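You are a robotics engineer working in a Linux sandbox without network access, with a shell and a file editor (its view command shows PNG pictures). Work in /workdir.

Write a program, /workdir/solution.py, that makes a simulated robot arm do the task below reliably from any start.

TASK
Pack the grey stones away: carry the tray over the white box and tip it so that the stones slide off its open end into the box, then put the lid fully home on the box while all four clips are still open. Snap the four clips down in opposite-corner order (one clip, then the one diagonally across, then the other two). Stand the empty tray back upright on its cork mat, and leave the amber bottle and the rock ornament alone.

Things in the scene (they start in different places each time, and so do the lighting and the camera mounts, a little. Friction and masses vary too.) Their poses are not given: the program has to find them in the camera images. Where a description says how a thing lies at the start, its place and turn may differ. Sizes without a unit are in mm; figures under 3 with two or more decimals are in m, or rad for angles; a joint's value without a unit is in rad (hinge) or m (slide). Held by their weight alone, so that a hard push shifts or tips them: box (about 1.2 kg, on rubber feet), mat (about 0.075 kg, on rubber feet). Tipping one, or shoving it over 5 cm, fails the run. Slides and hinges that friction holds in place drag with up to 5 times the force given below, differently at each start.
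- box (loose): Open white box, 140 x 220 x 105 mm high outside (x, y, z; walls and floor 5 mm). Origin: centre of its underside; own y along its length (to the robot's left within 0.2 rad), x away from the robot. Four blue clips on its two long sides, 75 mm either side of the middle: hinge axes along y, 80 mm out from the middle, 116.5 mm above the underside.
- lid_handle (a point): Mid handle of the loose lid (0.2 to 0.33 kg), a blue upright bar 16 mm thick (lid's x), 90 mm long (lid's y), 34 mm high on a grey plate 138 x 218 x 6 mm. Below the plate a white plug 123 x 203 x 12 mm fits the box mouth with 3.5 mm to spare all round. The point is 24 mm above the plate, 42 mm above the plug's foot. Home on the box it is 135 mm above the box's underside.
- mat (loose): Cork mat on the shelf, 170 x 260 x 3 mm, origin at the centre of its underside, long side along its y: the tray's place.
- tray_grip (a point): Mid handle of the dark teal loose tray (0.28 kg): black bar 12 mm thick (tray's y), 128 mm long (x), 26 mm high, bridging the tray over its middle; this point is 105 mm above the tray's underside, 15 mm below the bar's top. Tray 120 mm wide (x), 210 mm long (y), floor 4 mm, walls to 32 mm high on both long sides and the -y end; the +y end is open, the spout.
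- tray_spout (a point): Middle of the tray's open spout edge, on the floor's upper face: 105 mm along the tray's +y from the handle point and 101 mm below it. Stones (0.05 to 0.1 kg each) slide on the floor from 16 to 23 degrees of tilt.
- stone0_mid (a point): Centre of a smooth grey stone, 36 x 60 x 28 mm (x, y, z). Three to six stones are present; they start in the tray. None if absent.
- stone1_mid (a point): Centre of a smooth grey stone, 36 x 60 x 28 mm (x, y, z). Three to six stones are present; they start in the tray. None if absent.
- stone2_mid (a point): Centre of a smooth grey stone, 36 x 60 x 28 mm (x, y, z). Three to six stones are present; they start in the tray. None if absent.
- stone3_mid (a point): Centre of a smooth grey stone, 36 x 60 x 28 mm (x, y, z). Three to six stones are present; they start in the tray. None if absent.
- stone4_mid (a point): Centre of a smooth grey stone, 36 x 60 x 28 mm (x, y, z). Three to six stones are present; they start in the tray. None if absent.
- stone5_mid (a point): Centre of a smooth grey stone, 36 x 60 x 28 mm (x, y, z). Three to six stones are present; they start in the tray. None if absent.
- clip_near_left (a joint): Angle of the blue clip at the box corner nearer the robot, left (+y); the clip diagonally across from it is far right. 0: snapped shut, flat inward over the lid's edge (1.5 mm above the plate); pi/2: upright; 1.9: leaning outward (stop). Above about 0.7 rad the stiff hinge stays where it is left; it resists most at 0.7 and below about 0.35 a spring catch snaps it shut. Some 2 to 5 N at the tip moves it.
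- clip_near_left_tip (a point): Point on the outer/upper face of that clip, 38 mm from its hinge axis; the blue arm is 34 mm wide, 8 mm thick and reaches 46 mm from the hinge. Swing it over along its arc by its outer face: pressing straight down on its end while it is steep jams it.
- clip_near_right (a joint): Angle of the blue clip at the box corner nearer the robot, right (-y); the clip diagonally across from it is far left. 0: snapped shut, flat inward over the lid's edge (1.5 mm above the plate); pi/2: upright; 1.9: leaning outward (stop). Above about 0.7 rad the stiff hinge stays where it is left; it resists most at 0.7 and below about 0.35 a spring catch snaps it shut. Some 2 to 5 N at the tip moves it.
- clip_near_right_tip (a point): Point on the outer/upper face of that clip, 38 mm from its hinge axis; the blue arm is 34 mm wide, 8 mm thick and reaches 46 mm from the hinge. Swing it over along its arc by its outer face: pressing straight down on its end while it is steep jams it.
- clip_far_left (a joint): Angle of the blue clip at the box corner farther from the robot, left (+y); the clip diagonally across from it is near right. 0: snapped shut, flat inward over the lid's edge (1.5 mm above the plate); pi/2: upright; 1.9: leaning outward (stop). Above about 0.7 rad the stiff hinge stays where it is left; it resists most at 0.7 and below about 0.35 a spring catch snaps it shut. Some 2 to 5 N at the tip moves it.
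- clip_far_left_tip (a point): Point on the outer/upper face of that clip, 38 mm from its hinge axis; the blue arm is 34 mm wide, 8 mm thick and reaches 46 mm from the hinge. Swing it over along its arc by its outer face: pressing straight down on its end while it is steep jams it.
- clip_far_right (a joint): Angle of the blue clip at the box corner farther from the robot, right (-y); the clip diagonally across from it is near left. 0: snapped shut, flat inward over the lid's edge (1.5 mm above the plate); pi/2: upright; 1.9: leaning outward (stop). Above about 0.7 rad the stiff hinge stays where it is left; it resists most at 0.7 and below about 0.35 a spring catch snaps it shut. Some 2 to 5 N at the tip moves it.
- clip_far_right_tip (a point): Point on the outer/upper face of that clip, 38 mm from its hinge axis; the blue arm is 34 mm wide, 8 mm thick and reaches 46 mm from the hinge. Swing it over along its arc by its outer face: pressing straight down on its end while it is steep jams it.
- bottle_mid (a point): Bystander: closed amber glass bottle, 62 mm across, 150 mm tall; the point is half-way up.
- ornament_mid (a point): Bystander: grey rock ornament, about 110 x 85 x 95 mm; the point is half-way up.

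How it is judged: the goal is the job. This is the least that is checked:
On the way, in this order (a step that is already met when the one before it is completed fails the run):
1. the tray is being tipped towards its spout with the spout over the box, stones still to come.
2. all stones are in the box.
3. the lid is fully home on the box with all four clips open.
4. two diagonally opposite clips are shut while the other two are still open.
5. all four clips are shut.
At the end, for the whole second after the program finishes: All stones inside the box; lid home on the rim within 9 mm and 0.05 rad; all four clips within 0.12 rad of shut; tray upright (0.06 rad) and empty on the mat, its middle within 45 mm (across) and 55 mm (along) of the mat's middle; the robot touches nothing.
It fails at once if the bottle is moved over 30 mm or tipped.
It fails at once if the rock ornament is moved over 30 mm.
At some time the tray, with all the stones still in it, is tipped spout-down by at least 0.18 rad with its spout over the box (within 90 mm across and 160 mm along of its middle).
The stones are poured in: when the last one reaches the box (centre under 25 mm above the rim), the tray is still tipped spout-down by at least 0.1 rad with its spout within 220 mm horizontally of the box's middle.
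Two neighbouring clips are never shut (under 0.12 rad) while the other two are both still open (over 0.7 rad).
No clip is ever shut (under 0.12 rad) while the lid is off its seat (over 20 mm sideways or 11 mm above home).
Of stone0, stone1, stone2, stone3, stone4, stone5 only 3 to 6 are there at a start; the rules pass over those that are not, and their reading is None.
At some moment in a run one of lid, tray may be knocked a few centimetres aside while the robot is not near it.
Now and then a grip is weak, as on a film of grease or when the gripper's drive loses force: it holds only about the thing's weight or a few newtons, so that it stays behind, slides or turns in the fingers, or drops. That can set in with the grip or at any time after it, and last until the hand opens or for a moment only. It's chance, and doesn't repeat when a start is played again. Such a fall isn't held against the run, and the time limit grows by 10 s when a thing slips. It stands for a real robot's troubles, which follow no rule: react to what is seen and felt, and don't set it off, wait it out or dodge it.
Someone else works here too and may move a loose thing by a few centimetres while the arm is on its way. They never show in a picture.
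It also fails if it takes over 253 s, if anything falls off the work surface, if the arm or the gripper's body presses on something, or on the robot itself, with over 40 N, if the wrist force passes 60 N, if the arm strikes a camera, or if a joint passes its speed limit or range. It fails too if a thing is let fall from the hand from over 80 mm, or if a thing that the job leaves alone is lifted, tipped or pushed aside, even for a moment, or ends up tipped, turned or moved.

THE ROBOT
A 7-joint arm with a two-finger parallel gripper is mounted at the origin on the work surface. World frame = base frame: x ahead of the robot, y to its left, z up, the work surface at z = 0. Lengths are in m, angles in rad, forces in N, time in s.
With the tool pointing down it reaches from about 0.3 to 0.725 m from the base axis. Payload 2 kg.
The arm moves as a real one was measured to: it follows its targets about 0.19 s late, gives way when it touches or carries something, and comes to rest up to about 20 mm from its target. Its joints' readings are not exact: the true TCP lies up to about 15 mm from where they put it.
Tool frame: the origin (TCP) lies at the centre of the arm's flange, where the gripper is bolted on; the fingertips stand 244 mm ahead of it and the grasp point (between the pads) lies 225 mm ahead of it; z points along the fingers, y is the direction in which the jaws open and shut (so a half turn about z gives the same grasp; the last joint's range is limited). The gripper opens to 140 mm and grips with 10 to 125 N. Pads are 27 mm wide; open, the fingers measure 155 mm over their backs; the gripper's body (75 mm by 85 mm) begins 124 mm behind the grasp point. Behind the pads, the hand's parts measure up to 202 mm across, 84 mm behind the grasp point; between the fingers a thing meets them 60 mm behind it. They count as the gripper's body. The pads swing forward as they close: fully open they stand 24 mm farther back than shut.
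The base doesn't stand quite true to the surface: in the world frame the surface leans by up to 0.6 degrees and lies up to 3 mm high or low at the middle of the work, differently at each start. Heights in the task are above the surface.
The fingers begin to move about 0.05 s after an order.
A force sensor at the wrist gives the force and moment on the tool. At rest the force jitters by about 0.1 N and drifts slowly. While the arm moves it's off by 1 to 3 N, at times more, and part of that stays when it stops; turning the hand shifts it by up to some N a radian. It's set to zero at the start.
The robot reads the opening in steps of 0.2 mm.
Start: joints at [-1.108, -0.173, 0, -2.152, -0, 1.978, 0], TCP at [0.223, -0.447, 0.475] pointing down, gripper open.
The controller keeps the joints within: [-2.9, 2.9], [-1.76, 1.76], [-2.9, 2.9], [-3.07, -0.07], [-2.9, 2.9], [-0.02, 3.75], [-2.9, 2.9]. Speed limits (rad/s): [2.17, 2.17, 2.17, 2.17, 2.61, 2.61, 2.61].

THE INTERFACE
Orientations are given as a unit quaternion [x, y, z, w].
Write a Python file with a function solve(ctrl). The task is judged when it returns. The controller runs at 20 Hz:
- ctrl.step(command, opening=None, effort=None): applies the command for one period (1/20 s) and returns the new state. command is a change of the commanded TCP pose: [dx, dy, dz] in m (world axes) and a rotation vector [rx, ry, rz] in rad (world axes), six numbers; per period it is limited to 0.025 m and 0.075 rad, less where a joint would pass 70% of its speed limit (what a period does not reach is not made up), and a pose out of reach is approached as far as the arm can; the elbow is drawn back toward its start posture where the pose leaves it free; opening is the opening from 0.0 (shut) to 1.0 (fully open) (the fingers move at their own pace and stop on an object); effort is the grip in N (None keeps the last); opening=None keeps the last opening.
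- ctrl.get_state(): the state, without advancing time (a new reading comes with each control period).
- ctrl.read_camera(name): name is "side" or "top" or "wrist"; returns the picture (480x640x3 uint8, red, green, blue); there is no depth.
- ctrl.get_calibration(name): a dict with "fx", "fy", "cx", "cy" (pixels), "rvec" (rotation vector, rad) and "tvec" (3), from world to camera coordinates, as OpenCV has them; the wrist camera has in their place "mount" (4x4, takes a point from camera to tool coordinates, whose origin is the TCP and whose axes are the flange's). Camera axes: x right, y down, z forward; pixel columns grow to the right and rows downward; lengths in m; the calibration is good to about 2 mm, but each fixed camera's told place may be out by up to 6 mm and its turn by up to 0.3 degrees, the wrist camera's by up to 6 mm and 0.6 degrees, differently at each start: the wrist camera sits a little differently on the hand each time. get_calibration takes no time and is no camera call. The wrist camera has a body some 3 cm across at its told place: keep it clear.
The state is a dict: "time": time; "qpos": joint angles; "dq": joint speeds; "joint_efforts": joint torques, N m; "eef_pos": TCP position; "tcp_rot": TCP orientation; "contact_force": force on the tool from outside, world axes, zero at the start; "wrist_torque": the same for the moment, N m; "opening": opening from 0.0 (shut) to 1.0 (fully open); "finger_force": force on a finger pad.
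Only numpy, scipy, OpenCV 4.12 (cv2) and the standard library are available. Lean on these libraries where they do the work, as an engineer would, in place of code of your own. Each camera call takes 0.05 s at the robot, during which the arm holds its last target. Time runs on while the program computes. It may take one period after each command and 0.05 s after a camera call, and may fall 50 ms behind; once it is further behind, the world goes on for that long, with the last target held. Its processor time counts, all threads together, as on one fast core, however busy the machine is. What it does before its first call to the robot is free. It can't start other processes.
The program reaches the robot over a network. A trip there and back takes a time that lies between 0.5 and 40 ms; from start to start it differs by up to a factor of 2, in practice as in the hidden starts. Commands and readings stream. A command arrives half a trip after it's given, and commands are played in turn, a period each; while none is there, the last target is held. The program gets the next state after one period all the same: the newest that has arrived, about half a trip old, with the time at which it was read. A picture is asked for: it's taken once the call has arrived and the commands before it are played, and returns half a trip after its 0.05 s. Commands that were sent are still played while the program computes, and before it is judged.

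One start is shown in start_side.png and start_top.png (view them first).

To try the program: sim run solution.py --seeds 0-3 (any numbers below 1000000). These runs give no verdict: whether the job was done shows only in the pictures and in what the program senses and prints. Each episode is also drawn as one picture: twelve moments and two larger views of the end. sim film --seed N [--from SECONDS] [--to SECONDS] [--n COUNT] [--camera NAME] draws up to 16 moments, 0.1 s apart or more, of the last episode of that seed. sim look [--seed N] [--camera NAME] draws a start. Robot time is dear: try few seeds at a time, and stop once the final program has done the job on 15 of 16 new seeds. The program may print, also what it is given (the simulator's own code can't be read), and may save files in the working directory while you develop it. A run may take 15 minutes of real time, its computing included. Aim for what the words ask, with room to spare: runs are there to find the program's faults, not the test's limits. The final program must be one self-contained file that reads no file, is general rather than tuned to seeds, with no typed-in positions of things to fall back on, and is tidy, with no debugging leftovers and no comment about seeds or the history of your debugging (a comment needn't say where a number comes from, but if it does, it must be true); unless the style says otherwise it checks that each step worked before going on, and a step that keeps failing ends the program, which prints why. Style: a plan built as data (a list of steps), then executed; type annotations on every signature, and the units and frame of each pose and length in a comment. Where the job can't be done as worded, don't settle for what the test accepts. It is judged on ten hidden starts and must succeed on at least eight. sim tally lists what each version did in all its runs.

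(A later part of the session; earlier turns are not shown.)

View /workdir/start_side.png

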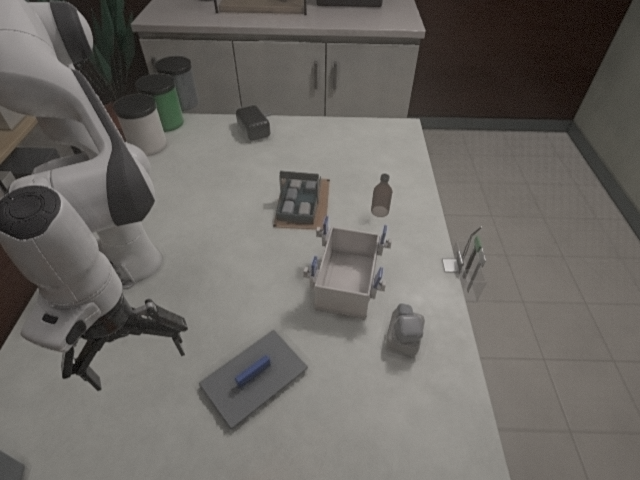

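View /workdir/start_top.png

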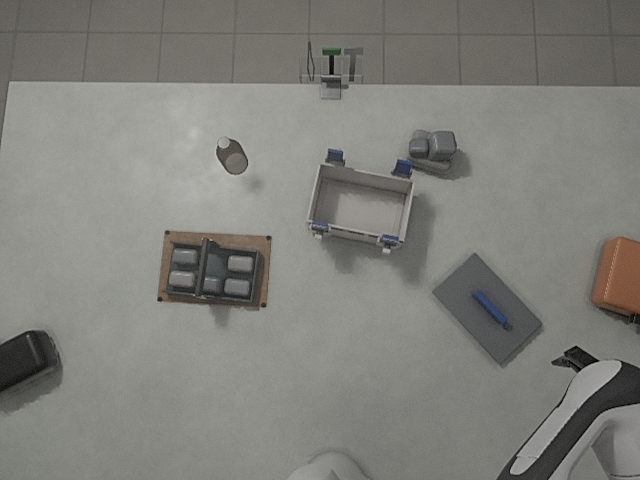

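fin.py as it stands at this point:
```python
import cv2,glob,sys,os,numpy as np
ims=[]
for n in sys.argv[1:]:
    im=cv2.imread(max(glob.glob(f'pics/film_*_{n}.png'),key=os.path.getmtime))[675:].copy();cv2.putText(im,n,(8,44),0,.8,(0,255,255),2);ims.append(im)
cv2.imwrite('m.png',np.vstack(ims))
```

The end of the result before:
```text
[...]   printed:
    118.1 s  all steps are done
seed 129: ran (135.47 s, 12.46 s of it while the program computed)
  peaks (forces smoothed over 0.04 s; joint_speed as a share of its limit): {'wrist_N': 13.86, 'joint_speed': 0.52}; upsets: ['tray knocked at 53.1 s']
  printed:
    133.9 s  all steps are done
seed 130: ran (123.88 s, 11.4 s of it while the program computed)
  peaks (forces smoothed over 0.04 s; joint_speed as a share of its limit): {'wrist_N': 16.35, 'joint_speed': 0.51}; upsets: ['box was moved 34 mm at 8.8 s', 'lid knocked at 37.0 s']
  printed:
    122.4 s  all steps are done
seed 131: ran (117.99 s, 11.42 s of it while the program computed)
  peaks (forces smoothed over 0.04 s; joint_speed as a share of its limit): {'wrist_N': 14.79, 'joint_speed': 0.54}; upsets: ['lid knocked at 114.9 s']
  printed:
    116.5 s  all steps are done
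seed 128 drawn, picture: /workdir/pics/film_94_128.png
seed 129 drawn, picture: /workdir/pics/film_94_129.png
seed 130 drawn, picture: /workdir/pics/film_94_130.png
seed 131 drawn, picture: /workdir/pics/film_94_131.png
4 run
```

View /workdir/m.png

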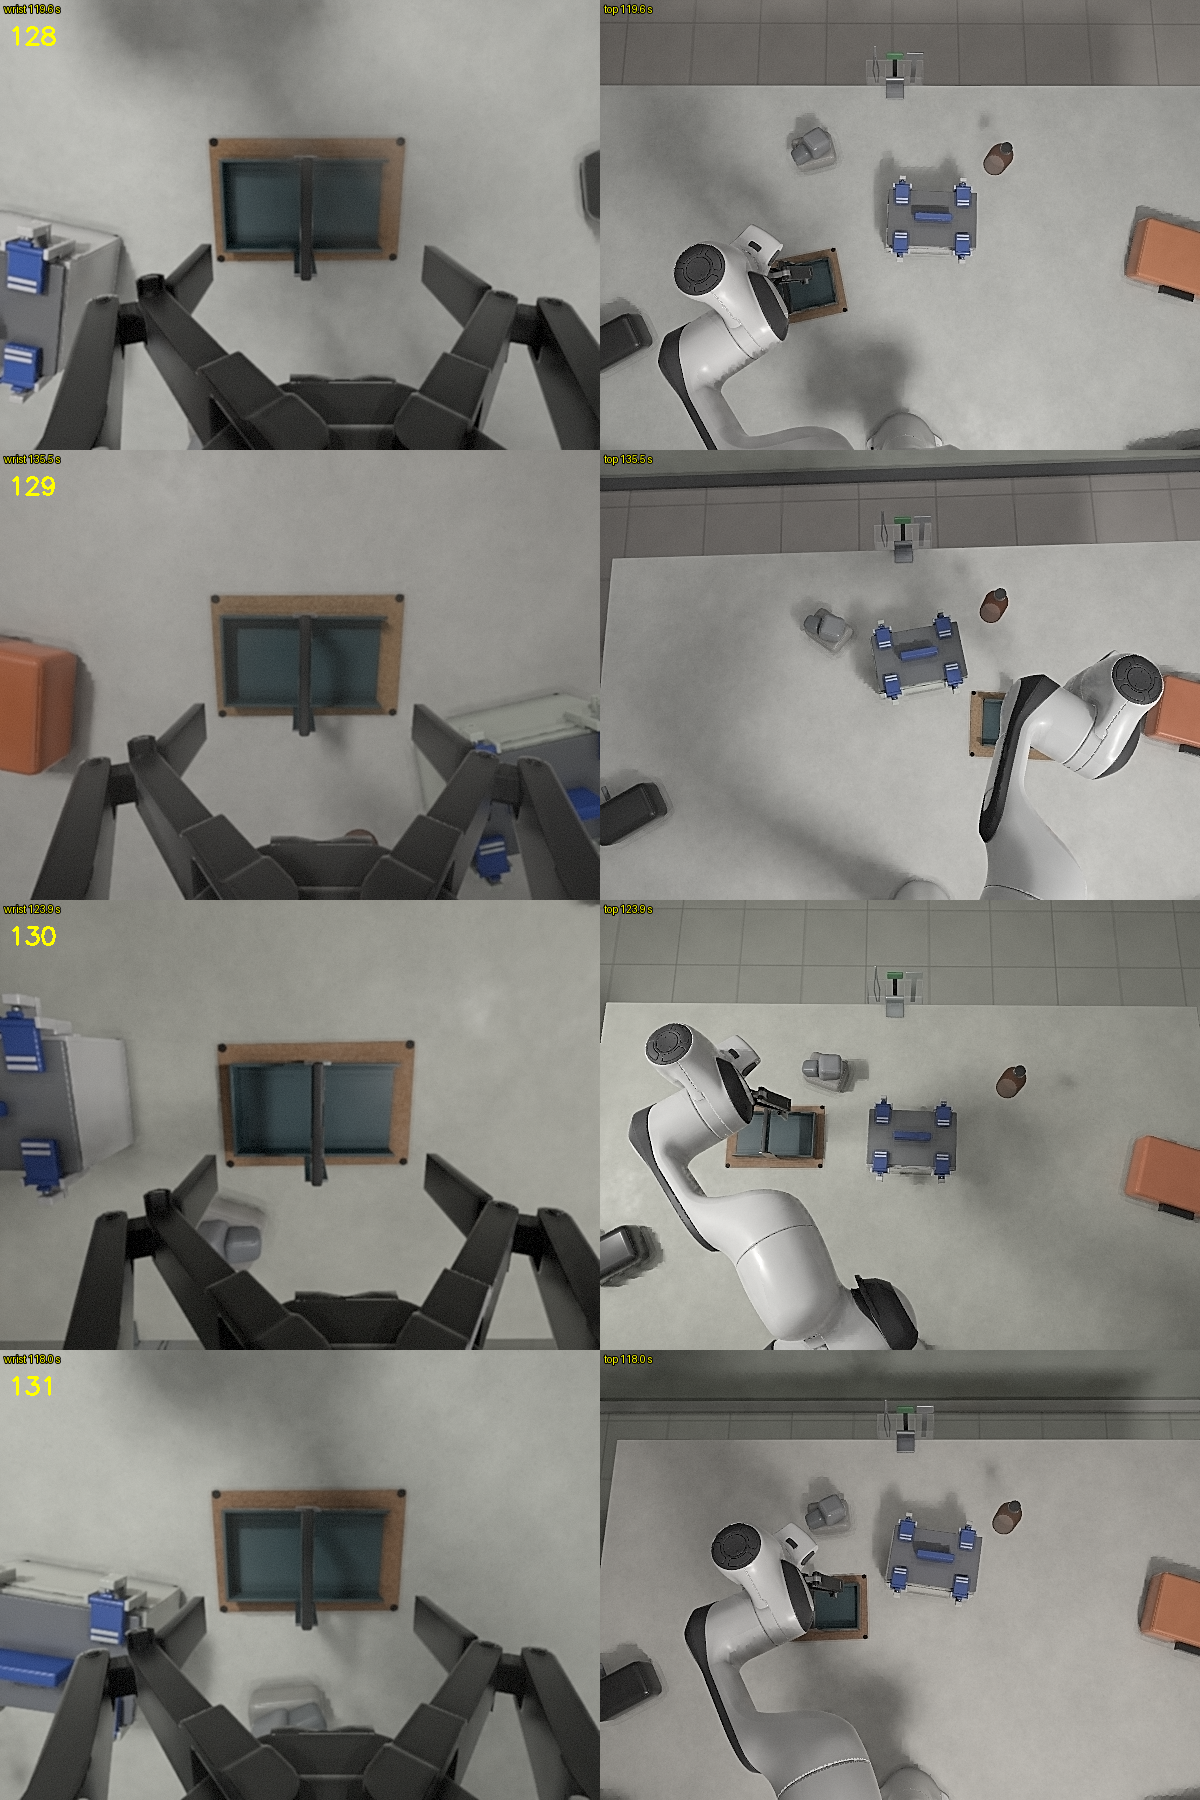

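```bash
cd /workdir && cp $(sim film --seed 131 --from 114.6 --to 116.1 --n 4 --camera side | awk '{print $2}') m0.png; sim run solution.py --seeds 132-135 | grep -v "done: "; python3 fin.py 132 133 134 135
```

View /workdir/m0.png

View /workdir/m.png

```text
seed 132: ran (120.97 s, 10.54 s of it while the program computed)
  peaks (forces smoothed over 0.04 s; joint_speed as a share of its limit): {'wrist_N': 13.2, 'joint_speed': 0.35}
  printed:
    119.2 s  all steps are done
seed 133: ran (119.76 s, 8.44 s of it while the program computed)
  peaks (forces smoothed over 0.04 s; joint_speed as a share of its limit): {'wrist_N': 18.36, 'joint_speed': 0.54}; upsets: ['box was moved 21 mm at 7.0 s']
  printed:
    118.2 s  all steps are done
seed 134: ran (122.24 s, 11.42 s of it while the program computed)
  peaks (forces smoothed over 0.04 s; joint_speed as a share of its limit): {'wrist_N': 15.72, 'joint_speed': 0.37}; upsets: ['lid knocked at 8.5 s', 'box was moved 31 mm at 12.4 s']
  printed:
    120.7 s  all steps are done
seed 135: ran (130.48 s, 10.66 s of it while the program computed)
  peaks (forces smoothed over 0.04 s; joint_speed as a share of its limit): {'wrist_N': 15.21, 'joint_speed': 0.55}; upsets: ['lid knocked at 37.7 s']
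  printed:
     59.1 s  failed to put the lid on: the grip on the lid has given way (28 N, pads 15 mm apart)
    129.0 s  all steps are done
seed 132 drawn, picture: /workdir/pics/film_98_132.png
seed 133 drawn, picture: /workdir/pics/film_98_133.png
seed 134 drawn, picture: /workdir/pics/film_98_134.png
seed 135 drawn, picture: /workdir/pics/film_98_135.png
4 run
```

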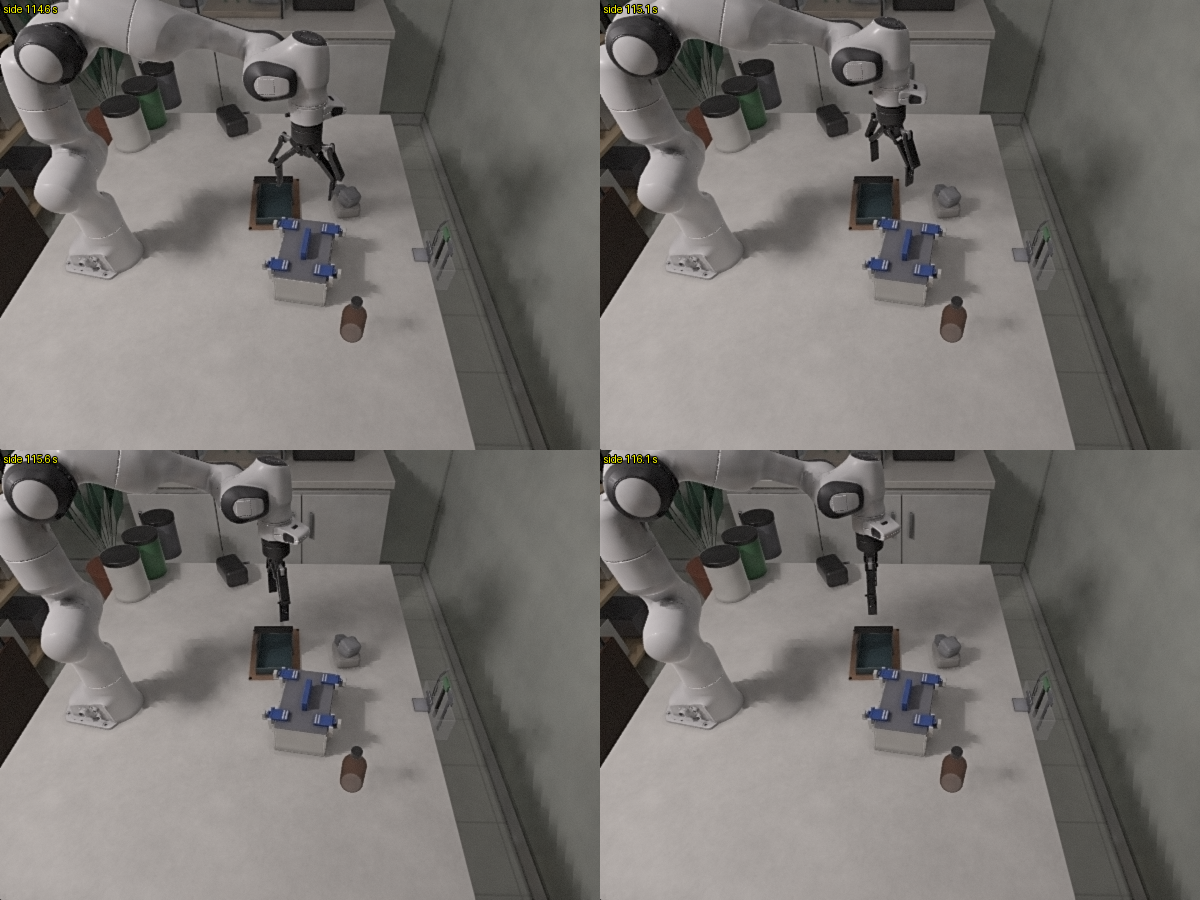

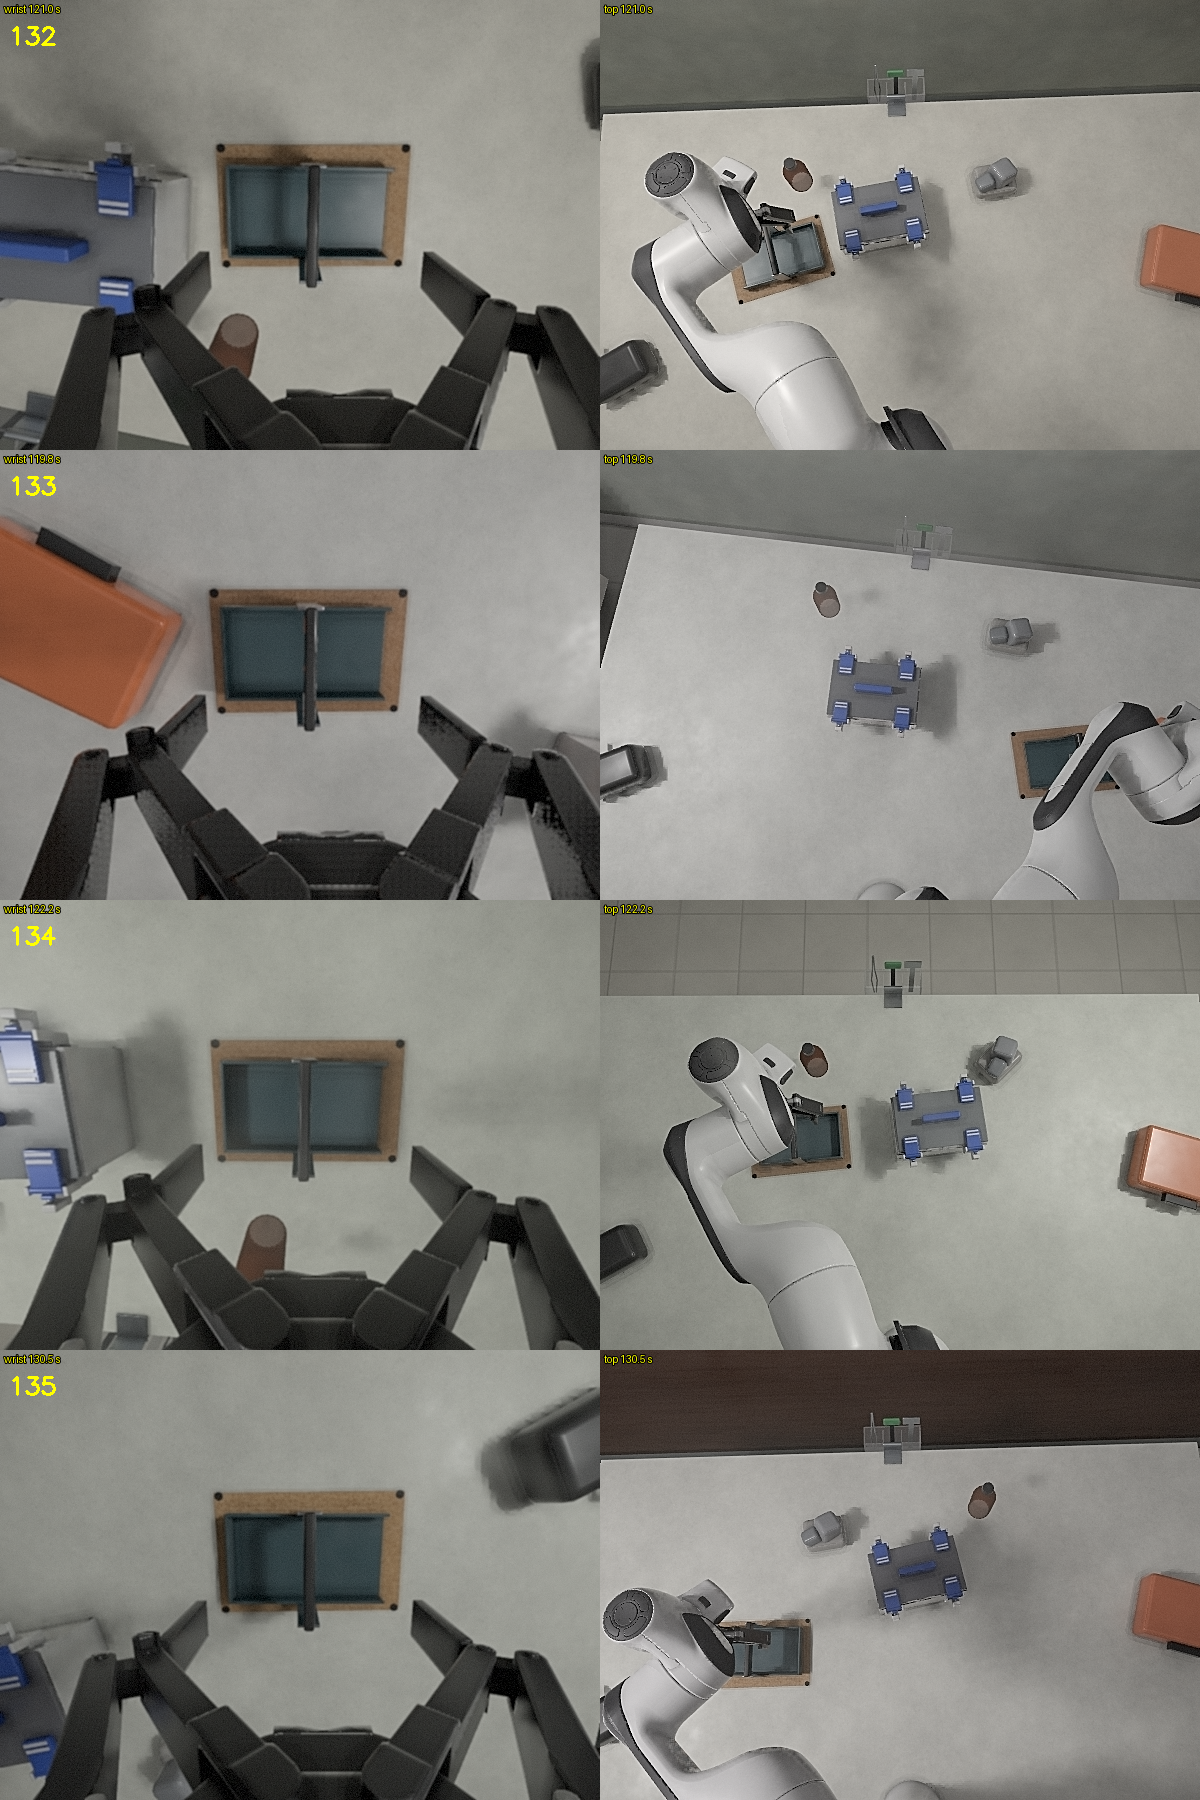

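```bash
cd /workdir && sim run solution.py --seeds 136-139 | grep -v "done: "; python3 fin.py 136 137 138 139
```

View /workdir/m.png

```text
seed 136: ran (223.21 s, 9.16 s of it while the program computed)
  peaks (forces smoothed over 0.04 s; joint_speed as a share of its limit): {'wrist_N': 10.18, 'joint_speed': 0.53}; upsets: ['box was moved 29 mm at 9.1 s', 'tray knocked at 44.5 s']
  printed:
     64.7 s  the box is no longer under the lid
     70.1 s  the box is no longer under the lid
     91.5 s  failed to put the lid on: the lid does not go home
    107.9 s  the box is no longer under the lid
    113.2 s  the box is no longer under the lid
    134.5 s  failed to put the lid on: the lid does not go home
    151.3 s  the box is no longer under the lid
    156.7 s  the box is no longer under the lid
    178.1 s  failed to put the lid on: the lid does not go home
    194.4 s  the box is no longer under the lid
    199.7 s  the box is no longer under the lid
    221.1 s  failed to put the lid on: the lid does not go home
    221.9 s  GIVING UP, could not put the lid on: the lid does not go home
seed 137: ran (192.12 s, 9.05 s of it while the program computed)
  peaks (forces smoothed over 0.04 s; joint_speed as a share of its limit): {'wrist_N': 8.4, 'joint_speed': 0.5}; upsets: ['box was moved 26 mm at 6.7 s', 'lid knocked at 43.6 s']
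  printed:
     62.7 s  failed to put the lid on: the grip on the lid has given way (33 N, pads 15 mm apart)
     79.7 s  the box is no longer under the lid
     85.0 s  the box is no longer under the lid
    105.9 s  failed to put the lid on: the lid does not go home
    121.6 s  the box is no longer under the lid
    127.0 s  the box is no longer under the lid
    147.9 s  failed to put the lid on: the lid does not go home
    163.7 s  the box is no longer under the lid
    169.1 s  the box is no longer under the lid
    190.0 s  failed to put the lid on: the lid does not go home
    190.8 s  GIVING UP, could not put the lid on: the lid does not go home
seed 138: ran (139.21 s, 11.21 s of it while the program computed)
  peaks (forces smoothed over 0.04 s; joint_speed as a share of its limit): {'wrist_N': 12.15, 'joint_speed': 0.5}; upsets: ['tray knocked at 43.4 s']
  printed:
    137.7 s  all steps are done
seed 139: ran (132.86 s, 10.35 s of it while the program computed)
  peaks (forces smoothed over 0.04 s; joint_speed as a share of its limit): {'wrist_N': 14.58, 'joint_speed': 0.54}; upsets: ['tray knocked at 41.4 s']
  printed:
    131.3 s  all steps are done
seed 136 drawn, picture: /workdir/pics/film_102_136.png
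seed 137 drawn, picture: /workdir/pics/film_102_137.png
seed 138 drawn, picture: /workdir/pics/film_102_138.png
seed 139 drawn, picture: /workdir/pics/film_102_139.png
4 run
```

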